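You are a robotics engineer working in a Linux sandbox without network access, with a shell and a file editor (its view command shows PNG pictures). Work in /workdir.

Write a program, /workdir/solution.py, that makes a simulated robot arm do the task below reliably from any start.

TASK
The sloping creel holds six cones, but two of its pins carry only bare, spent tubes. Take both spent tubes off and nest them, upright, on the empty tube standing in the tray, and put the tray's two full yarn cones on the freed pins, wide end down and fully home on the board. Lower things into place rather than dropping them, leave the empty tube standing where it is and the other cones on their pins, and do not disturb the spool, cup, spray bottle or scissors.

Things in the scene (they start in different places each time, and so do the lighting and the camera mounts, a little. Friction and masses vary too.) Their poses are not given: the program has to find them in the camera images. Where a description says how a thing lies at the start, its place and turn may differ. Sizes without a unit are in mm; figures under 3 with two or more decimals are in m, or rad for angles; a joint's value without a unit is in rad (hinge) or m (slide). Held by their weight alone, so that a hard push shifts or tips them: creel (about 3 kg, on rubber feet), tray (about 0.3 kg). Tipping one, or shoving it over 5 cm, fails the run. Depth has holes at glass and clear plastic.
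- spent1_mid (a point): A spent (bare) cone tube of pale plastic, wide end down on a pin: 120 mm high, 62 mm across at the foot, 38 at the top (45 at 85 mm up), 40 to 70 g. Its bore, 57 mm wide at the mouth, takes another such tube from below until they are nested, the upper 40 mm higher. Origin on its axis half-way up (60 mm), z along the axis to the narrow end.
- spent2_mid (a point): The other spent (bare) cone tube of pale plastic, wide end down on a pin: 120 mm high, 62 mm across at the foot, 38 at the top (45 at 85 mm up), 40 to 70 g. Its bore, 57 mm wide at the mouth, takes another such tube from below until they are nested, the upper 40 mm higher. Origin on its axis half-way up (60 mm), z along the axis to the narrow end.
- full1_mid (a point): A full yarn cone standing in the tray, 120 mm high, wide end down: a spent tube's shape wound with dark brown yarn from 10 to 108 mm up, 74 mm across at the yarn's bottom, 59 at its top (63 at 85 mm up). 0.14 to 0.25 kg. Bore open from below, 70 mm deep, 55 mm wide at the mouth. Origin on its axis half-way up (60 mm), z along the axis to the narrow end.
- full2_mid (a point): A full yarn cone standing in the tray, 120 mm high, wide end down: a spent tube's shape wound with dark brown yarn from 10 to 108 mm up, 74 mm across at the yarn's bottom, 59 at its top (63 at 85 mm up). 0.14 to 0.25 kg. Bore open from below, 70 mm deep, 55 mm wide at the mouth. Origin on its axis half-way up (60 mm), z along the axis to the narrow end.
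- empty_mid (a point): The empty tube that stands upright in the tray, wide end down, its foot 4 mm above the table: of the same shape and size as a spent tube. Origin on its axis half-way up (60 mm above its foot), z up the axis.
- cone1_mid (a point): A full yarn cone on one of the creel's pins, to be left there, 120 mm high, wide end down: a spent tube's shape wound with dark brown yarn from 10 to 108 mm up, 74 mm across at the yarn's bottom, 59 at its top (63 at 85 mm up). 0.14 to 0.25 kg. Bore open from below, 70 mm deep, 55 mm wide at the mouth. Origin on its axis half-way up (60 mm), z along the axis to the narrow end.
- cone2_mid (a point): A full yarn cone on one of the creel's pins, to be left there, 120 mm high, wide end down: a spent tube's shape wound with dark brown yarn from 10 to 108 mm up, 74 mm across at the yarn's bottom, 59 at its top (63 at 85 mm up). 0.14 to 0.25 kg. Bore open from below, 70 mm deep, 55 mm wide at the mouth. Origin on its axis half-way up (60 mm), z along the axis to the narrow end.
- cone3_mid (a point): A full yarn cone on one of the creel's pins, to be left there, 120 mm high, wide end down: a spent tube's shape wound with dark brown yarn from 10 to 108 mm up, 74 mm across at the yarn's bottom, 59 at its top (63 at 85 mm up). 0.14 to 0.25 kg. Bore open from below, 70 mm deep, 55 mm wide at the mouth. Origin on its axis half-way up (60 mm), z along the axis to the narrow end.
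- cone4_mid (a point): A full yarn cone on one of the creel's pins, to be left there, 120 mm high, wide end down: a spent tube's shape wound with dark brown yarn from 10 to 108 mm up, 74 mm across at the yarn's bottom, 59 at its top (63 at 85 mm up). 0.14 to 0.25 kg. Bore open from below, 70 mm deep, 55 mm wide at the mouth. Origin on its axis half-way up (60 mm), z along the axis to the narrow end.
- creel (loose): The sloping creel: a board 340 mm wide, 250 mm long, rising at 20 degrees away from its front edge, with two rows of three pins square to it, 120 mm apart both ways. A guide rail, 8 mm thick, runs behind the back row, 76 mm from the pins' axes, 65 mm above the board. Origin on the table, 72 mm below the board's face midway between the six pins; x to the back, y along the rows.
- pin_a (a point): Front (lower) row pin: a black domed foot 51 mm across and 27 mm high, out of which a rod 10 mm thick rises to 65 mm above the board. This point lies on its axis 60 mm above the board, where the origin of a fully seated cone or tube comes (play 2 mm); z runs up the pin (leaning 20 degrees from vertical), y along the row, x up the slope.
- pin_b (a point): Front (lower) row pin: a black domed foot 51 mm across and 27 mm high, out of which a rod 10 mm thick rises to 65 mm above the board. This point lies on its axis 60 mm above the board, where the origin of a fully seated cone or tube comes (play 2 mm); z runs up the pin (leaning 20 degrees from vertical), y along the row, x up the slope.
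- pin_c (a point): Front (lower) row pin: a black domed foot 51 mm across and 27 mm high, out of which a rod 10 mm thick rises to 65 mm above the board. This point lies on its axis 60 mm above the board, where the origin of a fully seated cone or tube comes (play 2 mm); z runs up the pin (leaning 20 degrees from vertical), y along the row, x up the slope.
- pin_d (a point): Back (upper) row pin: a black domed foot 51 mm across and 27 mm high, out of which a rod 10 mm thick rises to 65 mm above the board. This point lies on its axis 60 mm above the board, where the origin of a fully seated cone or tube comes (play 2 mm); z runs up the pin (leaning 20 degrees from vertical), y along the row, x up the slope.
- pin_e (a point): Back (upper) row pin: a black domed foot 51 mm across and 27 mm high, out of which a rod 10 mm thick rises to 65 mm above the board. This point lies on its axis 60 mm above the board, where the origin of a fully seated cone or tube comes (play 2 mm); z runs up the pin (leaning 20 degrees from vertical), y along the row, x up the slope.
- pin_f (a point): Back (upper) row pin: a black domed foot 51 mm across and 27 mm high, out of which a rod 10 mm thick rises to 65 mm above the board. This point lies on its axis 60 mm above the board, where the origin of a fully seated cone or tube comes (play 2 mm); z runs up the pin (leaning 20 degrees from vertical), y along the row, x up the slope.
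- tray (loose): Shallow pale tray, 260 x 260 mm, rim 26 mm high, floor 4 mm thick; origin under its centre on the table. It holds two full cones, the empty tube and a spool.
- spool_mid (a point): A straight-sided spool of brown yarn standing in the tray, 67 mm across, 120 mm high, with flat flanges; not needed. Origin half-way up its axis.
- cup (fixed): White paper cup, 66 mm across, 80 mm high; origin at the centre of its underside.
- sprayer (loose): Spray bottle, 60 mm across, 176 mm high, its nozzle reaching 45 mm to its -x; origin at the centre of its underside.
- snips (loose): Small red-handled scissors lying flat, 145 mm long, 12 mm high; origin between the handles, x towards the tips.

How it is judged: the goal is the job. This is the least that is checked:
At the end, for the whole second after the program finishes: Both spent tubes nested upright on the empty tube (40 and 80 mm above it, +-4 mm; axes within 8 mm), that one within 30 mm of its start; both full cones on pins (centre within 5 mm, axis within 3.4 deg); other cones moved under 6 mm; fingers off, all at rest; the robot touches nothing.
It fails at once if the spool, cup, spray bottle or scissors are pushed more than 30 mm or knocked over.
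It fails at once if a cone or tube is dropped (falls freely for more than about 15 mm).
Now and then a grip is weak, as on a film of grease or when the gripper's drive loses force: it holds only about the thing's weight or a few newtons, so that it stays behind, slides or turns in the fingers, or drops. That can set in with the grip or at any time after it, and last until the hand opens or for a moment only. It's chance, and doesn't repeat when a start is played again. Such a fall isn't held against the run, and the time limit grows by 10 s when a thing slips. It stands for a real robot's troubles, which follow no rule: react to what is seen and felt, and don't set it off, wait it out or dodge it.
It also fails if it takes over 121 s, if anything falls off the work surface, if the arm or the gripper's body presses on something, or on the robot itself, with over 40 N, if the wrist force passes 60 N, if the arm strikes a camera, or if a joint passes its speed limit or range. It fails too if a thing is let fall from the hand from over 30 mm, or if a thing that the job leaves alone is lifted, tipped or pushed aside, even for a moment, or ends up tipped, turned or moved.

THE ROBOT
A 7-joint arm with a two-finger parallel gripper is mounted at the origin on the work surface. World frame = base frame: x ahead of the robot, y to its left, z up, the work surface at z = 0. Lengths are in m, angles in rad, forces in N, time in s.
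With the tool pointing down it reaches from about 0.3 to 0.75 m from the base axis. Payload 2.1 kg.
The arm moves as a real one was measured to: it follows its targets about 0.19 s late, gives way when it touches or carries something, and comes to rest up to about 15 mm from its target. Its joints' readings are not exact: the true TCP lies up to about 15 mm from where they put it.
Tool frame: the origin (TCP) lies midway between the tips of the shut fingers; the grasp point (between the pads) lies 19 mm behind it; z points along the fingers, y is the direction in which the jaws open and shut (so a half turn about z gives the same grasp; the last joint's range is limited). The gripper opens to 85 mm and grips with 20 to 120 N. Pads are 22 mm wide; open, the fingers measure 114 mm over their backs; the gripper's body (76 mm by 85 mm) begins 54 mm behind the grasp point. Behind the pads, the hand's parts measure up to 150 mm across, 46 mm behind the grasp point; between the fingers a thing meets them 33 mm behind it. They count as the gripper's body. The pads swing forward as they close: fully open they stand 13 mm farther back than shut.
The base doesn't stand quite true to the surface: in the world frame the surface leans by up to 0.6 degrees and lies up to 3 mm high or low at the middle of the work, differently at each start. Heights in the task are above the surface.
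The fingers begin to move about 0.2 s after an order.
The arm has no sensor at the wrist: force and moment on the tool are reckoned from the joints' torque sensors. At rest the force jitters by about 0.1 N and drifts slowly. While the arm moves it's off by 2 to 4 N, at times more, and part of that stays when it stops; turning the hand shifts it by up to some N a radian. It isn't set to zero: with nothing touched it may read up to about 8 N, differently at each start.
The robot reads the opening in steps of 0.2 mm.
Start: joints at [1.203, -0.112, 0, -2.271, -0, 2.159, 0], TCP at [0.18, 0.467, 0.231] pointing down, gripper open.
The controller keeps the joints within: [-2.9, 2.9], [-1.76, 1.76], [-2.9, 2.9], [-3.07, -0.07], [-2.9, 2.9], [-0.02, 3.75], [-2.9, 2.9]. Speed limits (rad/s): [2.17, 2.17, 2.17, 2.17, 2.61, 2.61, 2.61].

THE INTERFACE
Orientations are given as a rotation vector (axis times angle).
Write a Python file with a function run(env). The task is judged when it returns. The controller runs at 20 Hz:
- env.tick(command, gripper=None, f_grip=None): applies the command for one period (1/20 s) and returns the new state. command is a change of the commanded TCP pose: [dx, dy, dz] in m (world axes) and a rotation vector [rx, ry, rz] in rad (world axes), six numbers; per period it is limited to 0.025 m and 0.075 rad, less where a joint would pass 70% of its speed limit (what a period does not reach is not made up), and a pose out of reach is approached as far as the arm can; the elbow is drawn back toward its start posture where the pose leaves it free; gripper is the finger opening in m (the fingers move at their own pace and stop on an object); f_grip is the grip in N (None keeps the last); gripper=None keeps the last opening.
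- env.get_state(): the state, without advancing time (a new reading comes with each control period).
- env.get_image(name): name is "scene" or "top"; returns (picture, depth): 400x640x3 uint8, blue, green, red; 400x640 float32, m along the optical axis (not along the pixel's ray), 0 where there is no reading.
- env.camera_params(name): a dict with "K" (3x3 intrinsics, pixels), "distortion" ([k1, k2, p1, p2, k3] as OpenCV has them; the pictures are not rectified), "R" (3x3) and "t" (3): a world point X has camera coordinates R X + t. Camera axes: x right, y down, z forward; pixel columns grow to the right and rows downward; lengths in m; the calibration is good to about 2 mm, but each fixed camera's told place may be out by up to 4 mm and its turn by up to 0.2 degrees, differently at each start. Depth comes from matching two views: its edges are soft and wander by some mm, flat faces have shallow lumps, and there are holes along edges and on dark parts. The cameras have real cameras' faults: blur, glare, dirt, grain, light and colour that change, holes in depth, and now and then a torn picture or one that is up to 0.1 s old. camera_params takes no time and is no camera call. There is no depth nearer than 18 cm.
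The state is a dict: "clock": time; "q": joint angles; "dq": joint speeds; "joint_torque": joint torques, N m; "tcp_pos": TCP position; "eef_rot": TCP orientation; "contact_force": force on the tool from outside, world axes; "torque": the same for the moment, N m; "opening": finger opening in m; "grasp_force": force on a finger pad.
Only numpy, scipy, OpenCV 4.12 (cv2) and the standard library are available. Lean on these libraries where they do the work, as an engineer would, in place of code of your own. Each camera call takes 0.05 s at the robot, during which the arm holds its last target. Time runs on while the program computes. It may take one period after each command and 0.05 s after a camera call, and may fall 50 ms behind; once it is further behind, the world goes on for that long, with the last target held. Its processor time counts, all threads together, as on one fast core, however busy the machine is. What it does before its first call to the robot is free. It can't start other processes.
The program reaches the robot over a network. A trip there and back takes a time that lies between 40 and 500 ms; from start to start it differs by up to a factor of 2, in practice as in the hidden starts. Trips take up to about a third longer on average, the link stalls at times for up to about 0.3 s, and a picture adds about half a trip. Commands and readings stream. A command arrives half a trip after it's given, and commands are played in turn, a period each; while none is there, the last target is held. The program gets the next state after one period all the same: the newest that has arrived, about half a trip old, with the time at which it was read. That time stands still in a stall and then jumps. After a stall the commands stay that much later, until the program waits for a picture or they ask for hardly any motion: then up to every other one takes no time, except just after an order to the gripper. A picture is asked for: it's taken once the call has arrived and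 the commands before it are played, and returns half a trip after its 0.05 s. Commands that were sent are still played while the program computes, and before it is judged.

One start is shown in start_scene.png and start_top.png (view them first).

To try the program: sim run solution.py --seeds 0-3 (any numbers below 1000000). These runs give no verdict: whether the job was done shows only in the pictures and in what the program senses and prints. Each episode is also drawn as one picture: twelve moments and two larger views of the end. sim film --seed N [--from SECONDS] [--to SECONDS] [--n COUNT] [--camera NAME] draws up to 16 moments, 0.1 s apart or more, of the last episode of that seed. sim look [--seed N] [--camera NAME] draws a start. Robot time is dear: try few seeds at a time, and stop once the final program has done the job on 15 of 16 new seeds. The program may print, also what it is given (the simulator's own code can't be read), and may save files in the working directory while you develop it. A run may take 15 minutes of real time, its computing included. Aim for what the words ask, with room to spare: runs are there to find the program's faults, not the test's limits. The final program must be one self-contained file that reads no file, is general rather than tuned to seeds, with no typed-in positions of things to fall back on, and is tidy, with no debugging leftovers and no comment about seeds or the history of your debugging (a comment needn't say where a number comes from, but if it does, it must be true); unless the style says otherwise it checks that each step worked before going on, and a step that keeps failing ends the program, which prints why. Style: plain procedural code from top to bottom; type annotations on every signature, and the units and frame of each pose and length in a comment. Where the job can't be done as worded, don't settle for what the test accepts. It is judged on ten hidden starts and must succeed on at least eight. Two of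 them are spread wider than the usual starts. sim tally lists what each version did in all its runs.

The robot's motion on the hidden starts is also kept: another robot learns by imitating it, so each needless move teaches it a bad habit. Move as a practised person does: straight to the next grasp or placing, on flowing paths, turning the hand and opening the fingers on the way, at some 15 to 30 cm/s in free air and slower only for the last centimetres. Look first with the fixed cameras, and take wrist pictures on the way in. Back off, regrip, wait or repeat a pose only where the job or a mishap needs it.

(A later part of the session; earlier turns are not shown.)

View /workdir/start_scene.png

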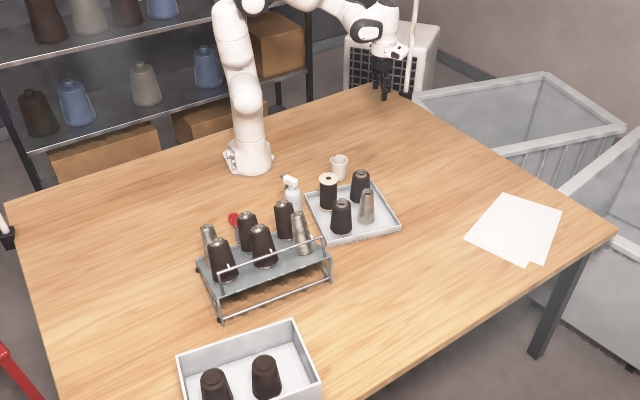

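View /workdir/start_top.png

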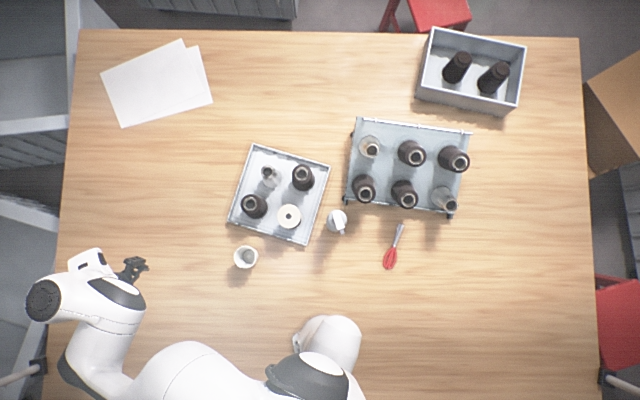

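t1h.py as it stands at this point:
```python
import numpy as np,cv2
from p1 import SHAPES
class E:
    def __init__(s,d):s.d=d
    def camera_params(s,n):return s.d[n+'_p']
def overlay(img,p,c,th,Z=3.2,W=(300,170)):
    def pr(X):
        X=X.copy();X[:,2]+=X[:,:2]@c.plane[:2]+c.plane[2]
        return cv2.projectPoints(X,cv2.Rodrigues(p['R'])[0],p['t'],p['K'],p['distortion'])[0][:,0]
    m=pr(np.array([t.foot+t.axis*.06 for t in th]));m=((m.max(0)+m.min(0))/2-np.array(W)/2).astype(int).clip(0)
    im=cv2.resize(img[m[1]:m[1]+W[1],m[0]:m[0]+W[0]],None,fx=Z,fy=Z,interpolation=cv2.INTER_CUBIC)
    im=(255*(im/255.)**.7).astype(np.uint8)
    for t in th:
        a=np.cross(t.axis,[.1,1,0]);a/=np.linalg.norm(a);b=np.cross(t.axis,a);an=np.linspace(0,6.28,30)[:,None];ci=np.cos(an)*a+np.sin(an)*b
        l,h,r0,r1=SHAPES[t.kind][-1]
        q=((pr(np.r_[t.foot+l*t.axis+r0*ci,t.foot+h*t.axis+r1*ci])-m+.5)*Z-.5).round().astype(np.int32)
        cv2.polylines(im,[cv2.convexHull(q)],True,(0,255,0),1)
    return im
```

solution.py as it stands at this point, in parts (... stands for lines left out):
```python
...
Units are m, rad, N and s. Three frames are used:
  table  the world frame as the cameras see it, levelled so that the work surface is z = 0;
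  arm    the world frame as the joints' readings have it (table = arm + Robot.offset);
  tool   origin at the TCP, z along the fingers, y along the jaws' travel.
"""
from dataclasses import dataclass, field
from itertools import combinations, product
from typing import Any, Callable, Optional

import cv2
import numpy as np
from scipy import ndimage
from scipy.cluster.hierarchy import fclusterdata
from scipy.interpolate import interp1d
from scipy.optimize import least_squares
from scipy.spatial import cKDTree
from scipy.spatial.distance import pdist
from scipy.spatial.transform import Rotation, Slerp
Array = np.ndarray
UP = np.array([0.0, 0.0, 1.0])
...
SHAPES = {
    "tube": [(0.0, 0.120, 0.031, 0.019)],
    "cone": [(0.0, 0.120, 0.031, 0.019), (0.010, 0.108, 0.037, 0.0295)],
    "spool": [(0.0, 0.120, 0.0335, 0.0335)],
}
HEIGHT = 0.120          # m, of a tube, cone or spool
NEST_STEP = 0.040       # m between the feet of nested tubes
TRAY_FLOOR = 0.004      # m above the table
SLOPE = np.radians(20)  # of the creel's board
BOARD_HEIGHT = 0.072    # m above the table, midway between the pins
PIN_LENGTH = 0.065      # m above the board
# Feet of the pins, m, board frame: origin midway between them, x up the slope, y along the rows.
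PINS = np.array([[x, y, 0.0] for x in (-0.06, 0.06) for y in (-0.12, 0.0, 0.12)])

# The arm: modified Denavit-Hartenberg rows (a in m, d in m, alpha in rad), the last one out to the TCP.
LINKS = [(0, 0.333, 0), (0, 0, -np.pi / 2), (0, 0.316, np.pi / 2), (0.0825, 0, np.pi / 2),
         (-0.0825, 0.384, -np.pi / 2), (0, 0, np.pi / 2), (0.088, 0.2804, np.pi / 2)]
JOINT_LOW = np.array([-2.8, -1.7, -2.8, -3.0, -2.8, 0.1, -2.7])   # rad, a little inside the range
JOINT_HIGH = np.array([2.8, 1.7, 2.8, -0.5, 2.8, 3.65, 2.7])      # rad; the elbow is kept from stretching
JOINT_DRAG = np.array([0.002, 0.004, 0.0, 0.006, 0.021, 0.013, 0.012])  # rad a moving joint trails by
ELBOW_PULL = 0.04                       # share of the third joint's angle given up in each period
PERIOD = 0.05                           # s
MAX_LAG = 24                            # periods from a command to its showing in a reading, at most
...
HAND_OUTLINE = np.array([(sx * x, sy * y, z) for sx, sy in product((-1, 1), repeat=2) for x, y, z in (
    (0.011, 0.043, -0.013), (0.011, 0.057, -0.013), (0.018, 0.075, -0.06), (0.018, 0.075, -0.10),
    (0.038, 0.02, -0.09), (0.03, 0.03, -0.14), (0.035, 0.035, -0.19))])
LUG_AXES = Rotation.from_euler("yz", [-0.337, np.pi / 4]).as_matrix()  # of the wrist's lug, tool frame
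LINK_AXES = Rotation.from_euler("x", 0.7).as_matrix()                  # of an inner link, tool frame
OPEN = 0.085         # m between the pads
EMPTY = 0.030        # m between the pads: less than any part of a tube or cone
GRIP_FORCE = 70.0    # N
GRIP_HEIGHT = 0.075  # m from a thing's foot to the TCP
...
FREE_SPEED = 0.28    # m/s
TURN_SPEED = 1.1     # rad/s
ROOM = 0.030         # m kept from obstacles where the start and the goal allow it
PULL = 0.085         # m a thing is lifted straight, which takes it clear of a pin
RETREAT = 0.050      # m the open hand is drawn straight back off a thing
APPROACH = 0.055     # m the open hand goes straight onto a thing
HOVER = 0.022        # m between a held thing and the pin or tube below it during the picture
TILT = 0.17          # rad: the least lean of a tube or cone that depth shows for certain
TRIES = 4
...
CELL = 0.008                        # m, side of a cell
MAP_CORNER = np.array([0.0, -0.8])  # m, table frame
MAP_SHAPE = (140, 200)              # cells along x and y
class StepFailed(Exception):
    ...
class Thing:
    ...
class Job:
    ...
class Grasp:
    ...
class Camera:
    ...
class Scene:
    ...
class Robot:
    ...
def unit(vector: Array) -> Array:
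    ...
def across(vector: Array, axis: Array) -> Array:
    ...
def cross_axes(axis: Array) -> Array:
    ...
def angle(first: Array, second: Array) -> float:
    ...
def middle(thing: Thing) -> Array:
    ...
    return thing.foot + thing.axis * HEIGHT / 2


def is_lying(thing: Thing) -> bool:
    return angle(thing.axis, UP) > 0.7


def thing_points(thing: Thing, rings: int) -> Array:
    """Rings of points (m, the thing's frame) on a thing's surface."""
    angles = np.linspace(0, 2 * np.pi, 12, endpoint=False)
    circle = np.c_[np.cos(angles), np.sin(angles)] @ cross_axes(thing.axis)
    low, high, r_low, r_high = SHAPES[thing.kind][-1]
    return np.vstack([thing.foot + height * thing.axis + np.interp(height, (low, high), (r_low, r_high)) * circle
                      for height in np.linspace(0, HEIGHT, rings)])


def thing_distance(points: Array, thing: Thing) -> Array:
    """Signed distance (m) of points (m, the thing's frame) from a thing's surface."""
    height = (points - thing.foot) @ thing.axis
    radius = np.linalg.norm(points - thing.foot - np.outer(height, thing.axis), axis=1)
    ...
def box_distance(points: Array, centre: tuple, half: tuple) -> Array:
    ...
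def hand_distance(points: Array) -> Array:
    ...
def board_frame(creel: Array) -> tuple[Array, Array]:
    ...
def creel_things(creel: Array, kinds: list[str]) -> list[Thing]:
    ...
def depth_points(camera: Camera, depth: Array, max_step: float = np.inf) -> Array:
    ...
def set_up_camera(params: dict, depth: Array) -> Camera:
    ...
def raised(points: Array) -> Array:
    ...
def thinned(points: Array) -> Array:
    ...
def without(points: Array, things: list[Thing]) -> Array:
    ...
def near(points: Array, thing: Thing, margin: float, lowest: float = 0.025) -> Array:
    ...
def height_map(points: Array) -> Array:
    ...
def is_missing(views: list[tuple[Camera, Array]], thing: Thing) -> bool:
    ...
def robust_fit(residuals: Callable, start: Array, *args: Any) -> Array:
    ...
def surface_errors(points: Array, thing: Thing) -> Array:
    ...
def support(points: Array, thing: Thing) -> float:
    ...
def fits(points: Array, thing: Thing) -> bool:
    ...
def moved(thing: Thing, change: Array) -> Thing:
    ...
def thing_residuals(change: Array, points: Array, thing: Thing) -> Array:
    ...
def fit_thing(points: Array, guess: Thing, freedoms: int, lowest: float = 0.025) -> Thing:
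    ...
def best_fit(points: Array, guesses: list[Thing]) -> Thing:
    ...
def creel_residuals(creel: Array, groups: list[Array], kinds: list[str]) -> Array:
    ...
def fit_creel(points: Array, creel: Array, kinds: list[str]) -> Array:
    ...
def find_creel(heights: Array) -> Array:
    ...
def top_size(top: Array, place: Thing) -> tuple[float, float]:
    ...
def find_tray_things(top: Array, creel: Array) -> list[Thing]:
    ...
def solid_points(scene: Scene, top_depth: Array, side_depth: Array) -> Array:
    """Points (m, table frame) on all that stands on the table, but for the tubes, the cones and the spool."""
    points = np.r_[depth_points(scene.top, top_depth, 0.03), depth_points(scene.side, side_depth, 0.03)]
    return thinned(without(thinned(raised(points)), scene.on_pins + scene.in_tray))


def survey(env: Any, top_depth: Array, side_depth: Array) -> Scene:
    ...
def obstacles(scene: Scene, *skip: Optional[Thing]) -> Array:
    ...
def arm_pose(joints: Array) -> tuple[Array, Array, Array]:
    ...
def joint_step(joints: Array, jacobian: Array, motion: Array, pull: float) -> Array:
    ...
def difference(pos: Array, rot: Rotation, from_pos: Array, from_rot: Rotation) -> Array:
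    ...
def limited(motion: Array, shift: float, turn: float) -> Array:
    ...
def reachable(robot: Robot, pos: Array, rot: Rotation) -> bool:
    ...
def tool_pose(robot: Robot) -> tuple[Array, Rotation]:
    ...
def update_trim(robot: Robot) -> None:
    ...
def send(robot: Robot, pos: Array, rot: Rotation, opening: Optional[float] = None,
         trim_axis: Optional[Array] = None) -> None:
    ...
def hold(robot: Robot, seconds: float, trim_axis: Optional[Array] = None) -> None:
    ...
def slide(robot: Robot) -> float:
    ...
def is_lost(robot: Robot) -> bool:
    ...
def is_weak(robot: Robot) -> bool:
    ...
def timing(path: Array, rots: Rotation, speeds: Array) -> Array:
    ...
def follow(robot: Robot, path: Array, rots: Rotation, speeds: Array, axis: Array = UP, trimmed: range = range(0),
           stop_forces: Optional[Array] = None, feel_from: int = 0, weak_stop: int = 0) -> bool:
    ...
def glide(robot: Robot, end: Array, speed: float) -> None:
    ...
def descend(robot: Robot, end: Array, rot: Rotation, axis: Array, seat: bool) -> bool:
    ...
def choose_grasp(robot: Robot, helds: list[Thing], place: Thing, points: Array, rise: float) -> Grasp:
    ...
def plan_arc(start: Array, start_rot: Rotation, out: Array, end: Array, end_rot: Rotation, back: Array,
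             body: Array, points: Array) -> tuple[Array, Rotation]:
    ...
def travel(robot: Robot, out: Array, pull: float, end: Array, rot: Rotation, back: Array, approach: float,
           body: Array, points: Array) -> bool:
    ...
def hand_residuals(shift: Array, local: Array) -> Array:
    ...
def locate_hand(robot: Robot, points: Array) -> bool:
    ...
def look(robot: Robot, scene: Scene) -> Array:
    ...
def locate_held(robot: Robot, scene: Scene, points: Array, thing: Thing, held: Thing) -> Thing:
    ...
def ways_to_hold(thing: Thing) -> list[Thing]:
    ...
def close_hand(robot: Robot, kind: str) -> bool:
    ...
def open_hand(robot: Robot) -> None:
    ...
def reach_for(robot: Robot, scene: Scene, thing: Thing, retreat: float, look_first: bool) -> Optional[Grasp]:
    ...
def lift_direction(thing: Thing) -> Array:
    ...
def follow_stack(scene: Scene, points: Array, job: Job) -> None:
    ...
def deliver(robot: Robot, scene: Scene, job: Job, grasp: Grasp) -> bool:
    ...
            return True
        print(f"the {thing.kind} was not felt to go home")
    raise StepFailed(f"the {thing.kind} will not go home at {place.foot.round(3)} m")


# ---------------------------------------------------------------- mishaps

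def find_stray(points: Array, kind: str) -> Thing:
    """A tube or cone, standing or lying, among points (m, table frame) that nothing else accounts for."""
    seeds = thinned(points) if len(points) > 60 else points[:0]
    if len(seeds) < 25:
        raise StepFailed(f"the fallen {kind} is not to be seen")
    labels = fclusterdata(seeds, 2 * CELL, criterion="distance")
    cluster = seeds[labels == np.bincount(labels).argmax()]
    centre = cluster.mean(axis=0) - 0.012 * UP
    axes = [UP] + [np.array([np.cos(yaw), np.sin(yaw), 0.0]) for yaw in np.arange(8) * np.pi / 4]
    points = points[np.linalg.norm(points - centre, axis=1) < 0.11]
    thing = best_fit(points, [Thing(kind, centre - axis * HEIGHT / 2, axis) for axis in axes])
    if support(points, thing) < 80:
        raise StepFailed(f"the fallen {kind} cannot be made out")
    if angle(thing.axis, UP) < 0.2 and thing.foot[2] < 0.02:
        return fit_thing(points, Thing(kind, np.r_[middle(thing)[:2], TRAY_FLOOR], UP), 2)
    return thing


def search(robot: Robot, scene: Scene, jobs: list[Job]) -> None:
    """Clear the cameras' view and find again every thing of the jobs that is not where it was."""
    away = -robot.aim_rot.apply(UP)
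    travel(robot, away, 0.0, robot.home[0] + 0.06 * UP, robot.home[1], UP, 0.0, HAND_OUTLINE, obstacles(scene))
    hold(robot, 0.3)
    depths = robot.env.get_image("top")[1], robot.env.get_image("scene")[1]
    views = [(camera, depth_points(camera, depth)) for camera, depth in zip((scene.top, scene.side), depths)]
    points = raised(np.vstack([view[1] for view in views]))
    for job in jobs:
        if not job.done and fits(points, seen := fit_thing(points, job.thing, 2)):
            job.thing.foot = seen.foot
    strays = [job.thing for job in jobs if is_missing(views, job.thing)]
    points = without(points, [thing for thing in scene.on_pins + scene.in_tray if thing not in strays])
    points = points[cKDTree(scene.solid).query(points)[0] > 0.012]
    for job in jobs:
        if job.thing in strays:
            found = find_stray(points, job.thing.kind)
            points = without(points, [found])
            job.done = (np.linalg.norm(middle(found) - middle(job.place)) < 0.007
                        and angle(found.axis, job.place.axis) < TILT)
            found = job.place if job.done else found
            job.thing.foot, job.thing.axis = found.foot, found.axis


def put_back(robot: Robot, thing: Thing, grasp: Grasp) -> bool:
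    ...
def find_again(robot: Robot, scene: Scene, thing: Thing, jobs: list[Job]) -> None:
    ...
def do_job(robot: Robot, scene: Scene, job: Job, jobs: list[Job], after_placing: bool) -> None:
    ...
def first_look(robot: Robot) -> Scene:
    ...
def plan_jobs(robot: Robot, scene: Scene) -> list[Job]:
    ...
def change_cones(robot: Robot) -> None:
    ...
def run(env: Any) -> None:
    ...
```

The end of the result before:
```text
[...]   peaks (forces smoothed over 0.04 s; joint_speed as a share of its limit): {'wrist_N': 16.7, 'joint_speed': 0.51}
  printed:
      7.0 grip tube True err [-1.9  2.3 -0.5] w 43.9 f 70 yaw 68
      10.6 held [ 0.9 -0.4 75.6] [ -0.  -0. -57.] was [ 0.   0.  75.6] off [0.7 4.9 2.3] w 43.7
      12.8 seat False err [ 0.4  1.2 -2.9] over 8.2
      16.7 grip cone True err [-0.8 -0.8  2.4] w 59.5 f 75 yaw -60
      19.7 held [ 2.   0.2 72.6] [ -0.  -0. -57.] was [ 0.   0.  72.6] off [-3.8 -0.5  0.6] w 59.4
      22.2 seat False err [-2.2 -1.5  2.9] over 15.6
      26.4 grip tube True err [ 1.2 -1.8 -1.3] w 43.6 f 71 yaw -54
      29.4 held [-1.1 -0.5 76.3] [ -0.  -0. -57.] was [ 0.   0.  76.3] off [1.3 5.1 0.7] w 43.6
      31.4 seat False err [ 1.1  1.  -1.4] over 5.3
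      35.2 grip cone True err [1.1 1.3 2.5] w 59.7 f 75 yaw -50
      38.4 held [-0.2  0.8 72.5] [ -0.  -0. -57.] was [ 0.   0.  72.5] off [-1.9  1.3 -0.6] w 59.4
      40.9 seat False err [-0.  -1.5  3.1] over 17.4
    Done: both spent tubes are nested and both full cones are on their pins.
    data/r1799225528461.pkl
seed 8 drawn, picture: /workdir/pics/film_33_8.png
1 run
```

```bash
cd /workdir; cat > t9.py <<'E'
import pickle,sys,cv2,numpy as np,solution as S
from t1h import *
d=pickle.load(open(sys.argv[1],'rb'));sh=d['shots'];sc=S.survey(E(d),sh[0]['depth'],sh[1]['depth'])
k=[i for i,s in enumerate(sh) if s['n']=='top'][int(sys.argv[2])]
v=np.array(sys.argv[4:],float);th=[S.Thing(sys.argv[3],v[:3]/1e3,S.unit(v[3:]))]
cv2.imwrite('z2.png',np.hstack([overlay(sh[k]['img'],d['top_p'],sc.top,th,5,(170,130)),overlay(sh[k+1]['img'],d['scene_p'],sc.side,[S.Thing(t.kind,t.foot-sc.side.shift,t.axis) for t in th],5,(170,130))]))
E
python3 t9.py data/r1799225442999.pkl 1 tube 387 43.9 77.9 52.8 -17.7 -12.4
```

View /workdir/z2.png

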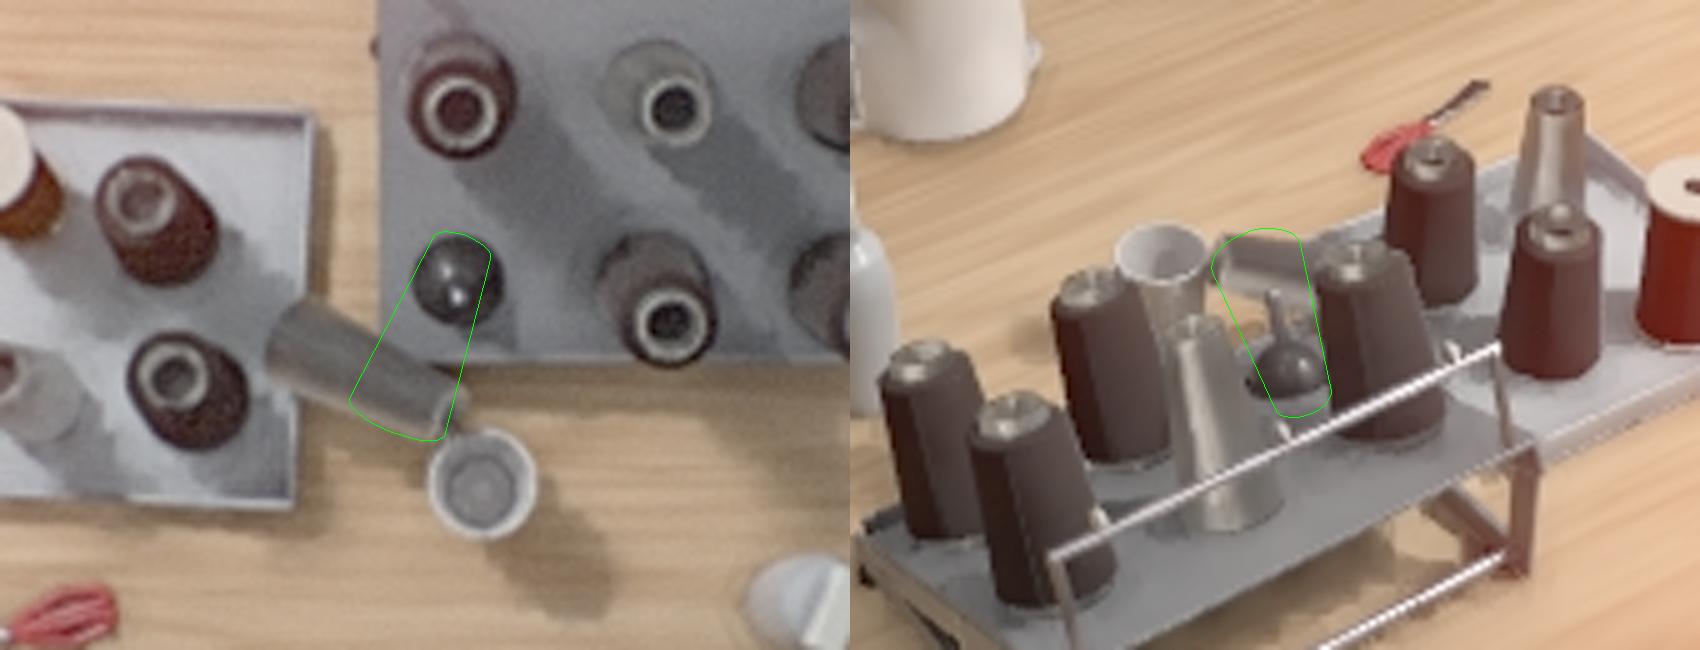

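```bash
cd /workdir; python3 - <<'E'
exec(open('ed.py').read())
rep('''def thing_points(thing: Thing, rings: int) -> Array:
    """Rings of points (m, the thing's frame) on a thing's surface."""
    angles = np.linspace(0, 2 * np.pi, 12, endpoint=False)
    circle = np.c_[np.cos(angles), np.sin(angles)] @ cross_axes(thing.axis)
    low, high, r_low, r_high = SHAPES[thing.kind][-1]
    return np.vstack([thing.foot + height * thing.axis + np.interp(height, (low, high), (r_low, r_high)) * circle
                      for height in np.linspace(0, HEIGHT, rings)])
''','''def ring_points(thing: Thing, rings: Iterable[tuple[float, float]]) -> Array:
    """Points (m, the thing's frame) on rings about a thing's axis, each with a height and a radius (m)."""
    angles = np.linspace(0, 2 * np.pi, 12, endpoint=False)
    circle = np.c_[np.cos(angles), np.sin(angles)] @ cross_axes(thing.axis)
    return np.vstack([thing.foot + height * thing.axis + radius * circle for height, radius in rings])


def thing_points(thing: Thing, count: int) -> Array:
    """A number of rings of points (m, the thing's frame) on a thing's surface."""
    low, high, r_low, r_high = SHAPES[thing.kind][-1]
    heights = np.linspace(0, HEIGHT, count)
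    return ring_points(thing, zip(heights, np.interp(heights, (low, high), (r_low, r_high))))
''')
rep("Any, Callable, Optional","Any, Callable, Iterable, Optional")
rep("# Feet of the pins,",'''# Rings (height, radius), m, on what a seated thing hides: the board, the pin's domed foot and its rod.
PIN_RINGS = [(0.0, 0.048), (0.0, 0.036), (0.004, 0.025), (0.014, 0.022), (0.023, 0.014),
             (0.030, 0.005), (0.042, 0.005), (0.054, 0.005), (PIN_LENGTH, 0.005)]
# Feet of the pins,''')
rep('''    return thinned(without(thinned(raised(points)), scene.on_pins + scene.in_tray))''','''    seen = thinned(without(thinned(raised(points)), scene.on_pins + scene.in_tray))
    return np.vstack([seen] + [ring_points(thing, PIN_RINGS) for thing in scene.on_pins])''')
fn('find_stray','''
def find_stray(views: list[tuple[Camera, Array]], points: Array, kind: str) -> Thing:
    """A tube or cone, standing or lying, among points (m, table frame) that nothing else accounts for.

    Fits through which the cameras see (see is_missing) are passed over."""
    seeds = thinned(points) if len(points) > 60 else points[:0]
    if len(seeds) < 25:
        raise StepFailed(f"the fallen {kind} is not to be seen")
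    labels = fclusterdata(seeds, 2 * CELL, criterion="distance")
    cluster = seeds[labels == np.bincount(labels).argmax()]
    centre = np.median(cluster, axis=0) - 0.012 * UP
    length = np.linalg.svd(cluster - cluster.mean(axis=0), full_matrices=False)[2][0]
    axes = [UP, length, -length] + list(Rotation.from_euler("z", np.arange(8)[:, None] * np.pi / 4).apply([1, 0, 0]))
    points = points[np.linalg.norm(points - centre, axis=1) < 0.11]
    guesses = [fit_thing(points, Thing(kind, centre - axis * HEIGHT / 2, axis), 5, -0.02) for axis in axes]
    guesses = [guesses[index] for index in np.argsort([-support(points, guess) for guess in guesses])]
    for guess in guesses[:4]:
        other_way = Thing(kind, guess.foot + HEIGHT * guess.axis, -guess.axis)
        thing = best_fit(points, [guess, other_way])
        if support(points, thing) > 80 and not is_missing(views, thing):
            if angle(thing.axis, UP) < TILT and thing.foot[2] < 0.02:
                return fit_thing(points, Thing(kind, np.r_[middle(thing)[:2], TRAY_FLOOR], UP), 2)
            return thing
    raise StepFailed(f"the fallen {kind} cannot be made out")
''')
rep("find_stray(points, job.thing.kind)","find_stray(views, points, job.thing.kind)")
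save()
E
cat > t10.py <<'E'
import pickle,sys,cv2,numpy as np,solution as S,time
from t1h import *
np.set_printoptions(precision=3,suppress=True,linewidth=200)
d=pickle.load(open(sys.argv[1],'rb'));sh=d['shots'];sc=S.survey(E(d),sh[0]['depth'],sh[1]['depth'])
k=[i for i,s in enumerate(sh) if s['n']=='top'][int(sys.argv[2])];kind=sys.argv[3]
views=[(c,S.depth_points(c,sh[k+i]['depth'])) for i,c in enumerate((sc.top,sc.side))];P=S.raised(np.vstack([v[1] for v in views]))
keep=[t for t in sc.on_pins+sc.in_tray if not S.is_missing(views,t)]
u=[t for t in sc.in_tray if t.kind=='tube'][0];keep+=[t for t in[S.Thing('tube',u.foot+z*S.UP,S.UP) for z in(.04,.08)]]+[S.Thing('cone',t.foot,t.axis) for t in sc.on_pins if t in keep]
P=S.without(P,keep);P=P[S.cKDTree(sc.solid).query(P)[0]>.012]
bf=S.best_fit
def b(p,g):print([round(S.support(p,S.fit_thing(p,x,5,-.02))) for x in g]);return bf(p,g)
S.best_fit=b;t0=time.process_time()
t=S.find_stray(views,P,kind);print(t,time.process_time()-t0);th=[t]
cv2.imwrite('z2.png',np.hstack([overlay(sh[k]['img'],d['top_p'],sc.top,th,5,(170,130)),overlay(sh[k+1]['img'],d['scene_p'],sc.side,[S.Thing(t.kind,t.foot-sc.side.shift,t.axis) for t in th],5,(170,130))]))
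st=sh[k]['s'];R=S.Rotation.from_rotvec(st['eef_rot']);r=S.Robot(None,st,None,st['tcp_pos'],R,None,None)
sc.on_pins=[x for x in sc.on_pins if x in keep];sc.in_tray=[x for x in sc.in_tray if x in keep];t0=time.process_time()
g=S.choose_grasp(r,S.ways_to_hold(t),t,S.obstacles(sc),S.PULL);print(g.pos,g.rot.as_matrix(),g.held,S.hand_distance(g.rot.apply(S.obstacles(sc)-g.pos,inverse=True)).min(),time.process_time()-t0)
E
python3 t10.py data/r1799225442999.pkl 1 tube
cat solution.py tail.py > dev.py; for c in "1 .3 3" "2 .5 1" "3 .5 0" "4 .3 2"; do set -- $c; (cat dev.py droptail.py; echo "DROP_N=$1;DROP_F=$2") > devdrop$1.py; sim run devdrop$1.py --seeds $3 > o$1.txt & done; wait; cat o?.txt
```

View /workdir/z2.png

```text
[621, 593]
Thing(kind='tube', foot=array([0.436, 0.11 , 0.05 ]), axis=array([-0.393, -0.852,  0.347])) 0.1798261779999999
[0.407 0.035 0.069] [[ 0.238  0.886  0.398]
 [ 0.968 -0.249 -0.025]
 [ 0.077  0.391 -0.917]] Thing(kind='tube', foot=array([ 0.078, -0.   ,  0.028]), axis=array([-0.891,  0.   , -0.454])) 0.005056079651646135 0.11288200599999998
seed 3: ran (22.05 s, 1.12 s of it while the program computed)
  peaks (forces smoothed over 0.04 s; joint_speed as a share of its limit): {'wrist_N': 18.39, 'joint_speed': 0.6}
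  printed:
      6.7 grip tube True err [ 0.9  2.1 -0.6] w 43.7 f 70 yaw 53
      7.7 FORCED DROP
    the tube slipped out of the fingers
      12.7 stray [467.  140.   33.6] [56.5 -5.6 -4.6]
      20.5 grip tube True err [-0.6  2.1 -5.6] w 41.4 f 68 yaw -17
    Stopped: the hand has no room or reach for the tube at [0.4 0.3 0. ] m.
    data/r1799225625087.pkl
seed 3 drawn, picture: /workdir/pics/film_35_3.png
1 run
seed 1: ran (28.93 s, 1.3 s of it while the program computed)
  peaks (forces smoothed over 0.04 s; joint_speed as a share of its limit): {'wrist_N': 10.86, 'joint_speed': 0.7}
  printed:
      7.8 grip tube True err [-3.7 -2.1 -0.6] w 44.2 f 70 yaw 75
      12.2 held [ 2.   0.1 75.6] [ -0.  -0. -57.] was [ 0.   0.  75.6] off [-9.7  7.9  4.2] w 44.2
      14.0 seat False err [ 1.2  0.2 -2.7] over 2.7
      17.5 grip cone True err [0.  1.2 9.1] w 61.2 f 76 yaw 70
      19.3 FORCED DROP
    the cone slipped out of the fingers
      26.2 stray [ 194.4 -105.1   38.7] [56.2 -7.7 -5.5]
    Stopped: the hand has no room or reach for the cone at [ 0.2 -0.1  0. ] m.
    data/r1799225643375.pkl
seed 1 drawn, picture: /workdir/pics/film_36_1.png
1 run
seed 0: ran (37.89 s, 1.46 s of it while the program computed)
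  peaks (forces smoothed over 0.04 s; joint_speed as a share of its limit): {'wrist_N': 12.34, 'joint_speed': 0.33}
  printed:
      6.8 grip tube True err [ 1.1  2.9 -1.6] w 44.3 f 70 yaw 49
      10.1 held [ 3.6 -3.  76.6] [ -0.  -0. -57.] was [ 0.   0.  76.6] off [4.2 1.  1.7] w 44.3
      12.5 seat False err [-0.4  1.9  1.4] over 11.9
      16.2 grip cone True err [2.4 2.9 0.2] w 59.5 f 74 yaw 30
      19.1 held [-7.8  0.3 74.8] [ -0.  -0. -57.] was [ 0.   0.  74.8] off [0.9 6.  0.3] w 59.2
      21.4 seat False err [0.7 0.5 0.5] over 11.0
      25.4 grip tube True err [ 4.   0.8 -2.4] w 44.3 f 71 yaw 49
      26.9 FORCED DROP
    the tube slipped out of the fingers
      34.9 stray [631.8 -42.2  30.3] [ 45.5 -34.   -5. ]
    Stopped: the hand has no room or reach for the tube at [ 0.6 -0.   0. ] m.
    data/r1799225675817.pkl
seed 0 drawn, picture: /workdir/pics/film_38_0.png
1 run
seed 2: ran (40.29 s, 1.28 s of it while the program computed)
  peaks (forces smoothed over 0.04 s; joint_speed as a share of its limit): {'wrist_N': 13.65, 'joint_speed': 0.48}
  printed:
      6.6 grip tube True err [ 1.1  0.9 -1.3] w 43.6 f 71 yaw 51
      10.6 held [ 5.1 -4.4 76.3] [ -0.  -0. -57.] was [ 0.   0.  76.3] off [2.9 6.9 0.6] w 43.6
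      12.8 seat False err [-0.8  1.1  0.6] over 7.3
      16.5 grip cone True err [0.4 1.6 3.4] w 59.5 f 75 yaw 20
    the grip on the cone is weak
      18.5 grip cone True err [1.1 2.8 1.6] w 59.4 f 74 yaw 20
      22.2 held [-3.8 -1.8 73.5] [ -0.  -0. -57.] was [ 0.   0.  73.5] off [1.9 4.  0.3] w 59.1
      24.5 seat False err [ 2.1 -1.8  1. ] over 12.8
      28.6 grip tube True err [ 3.5  0.8 -2.4] w 43.9 f 70 yaw 51
      29.9 FORCED DROP
    the tube slipped out of the fingers
      37.2 stray [591.  -15.2  30.1] [56.1 -7.4 -6.5]
    Stopped: the hand has no room or reach for the tube at [ 0.6 -0.   0. ] m.
    data/r1799225689794.pkl
seed 2 drawn, picture: /workdir/pics/film_37_2.png
1 run
```

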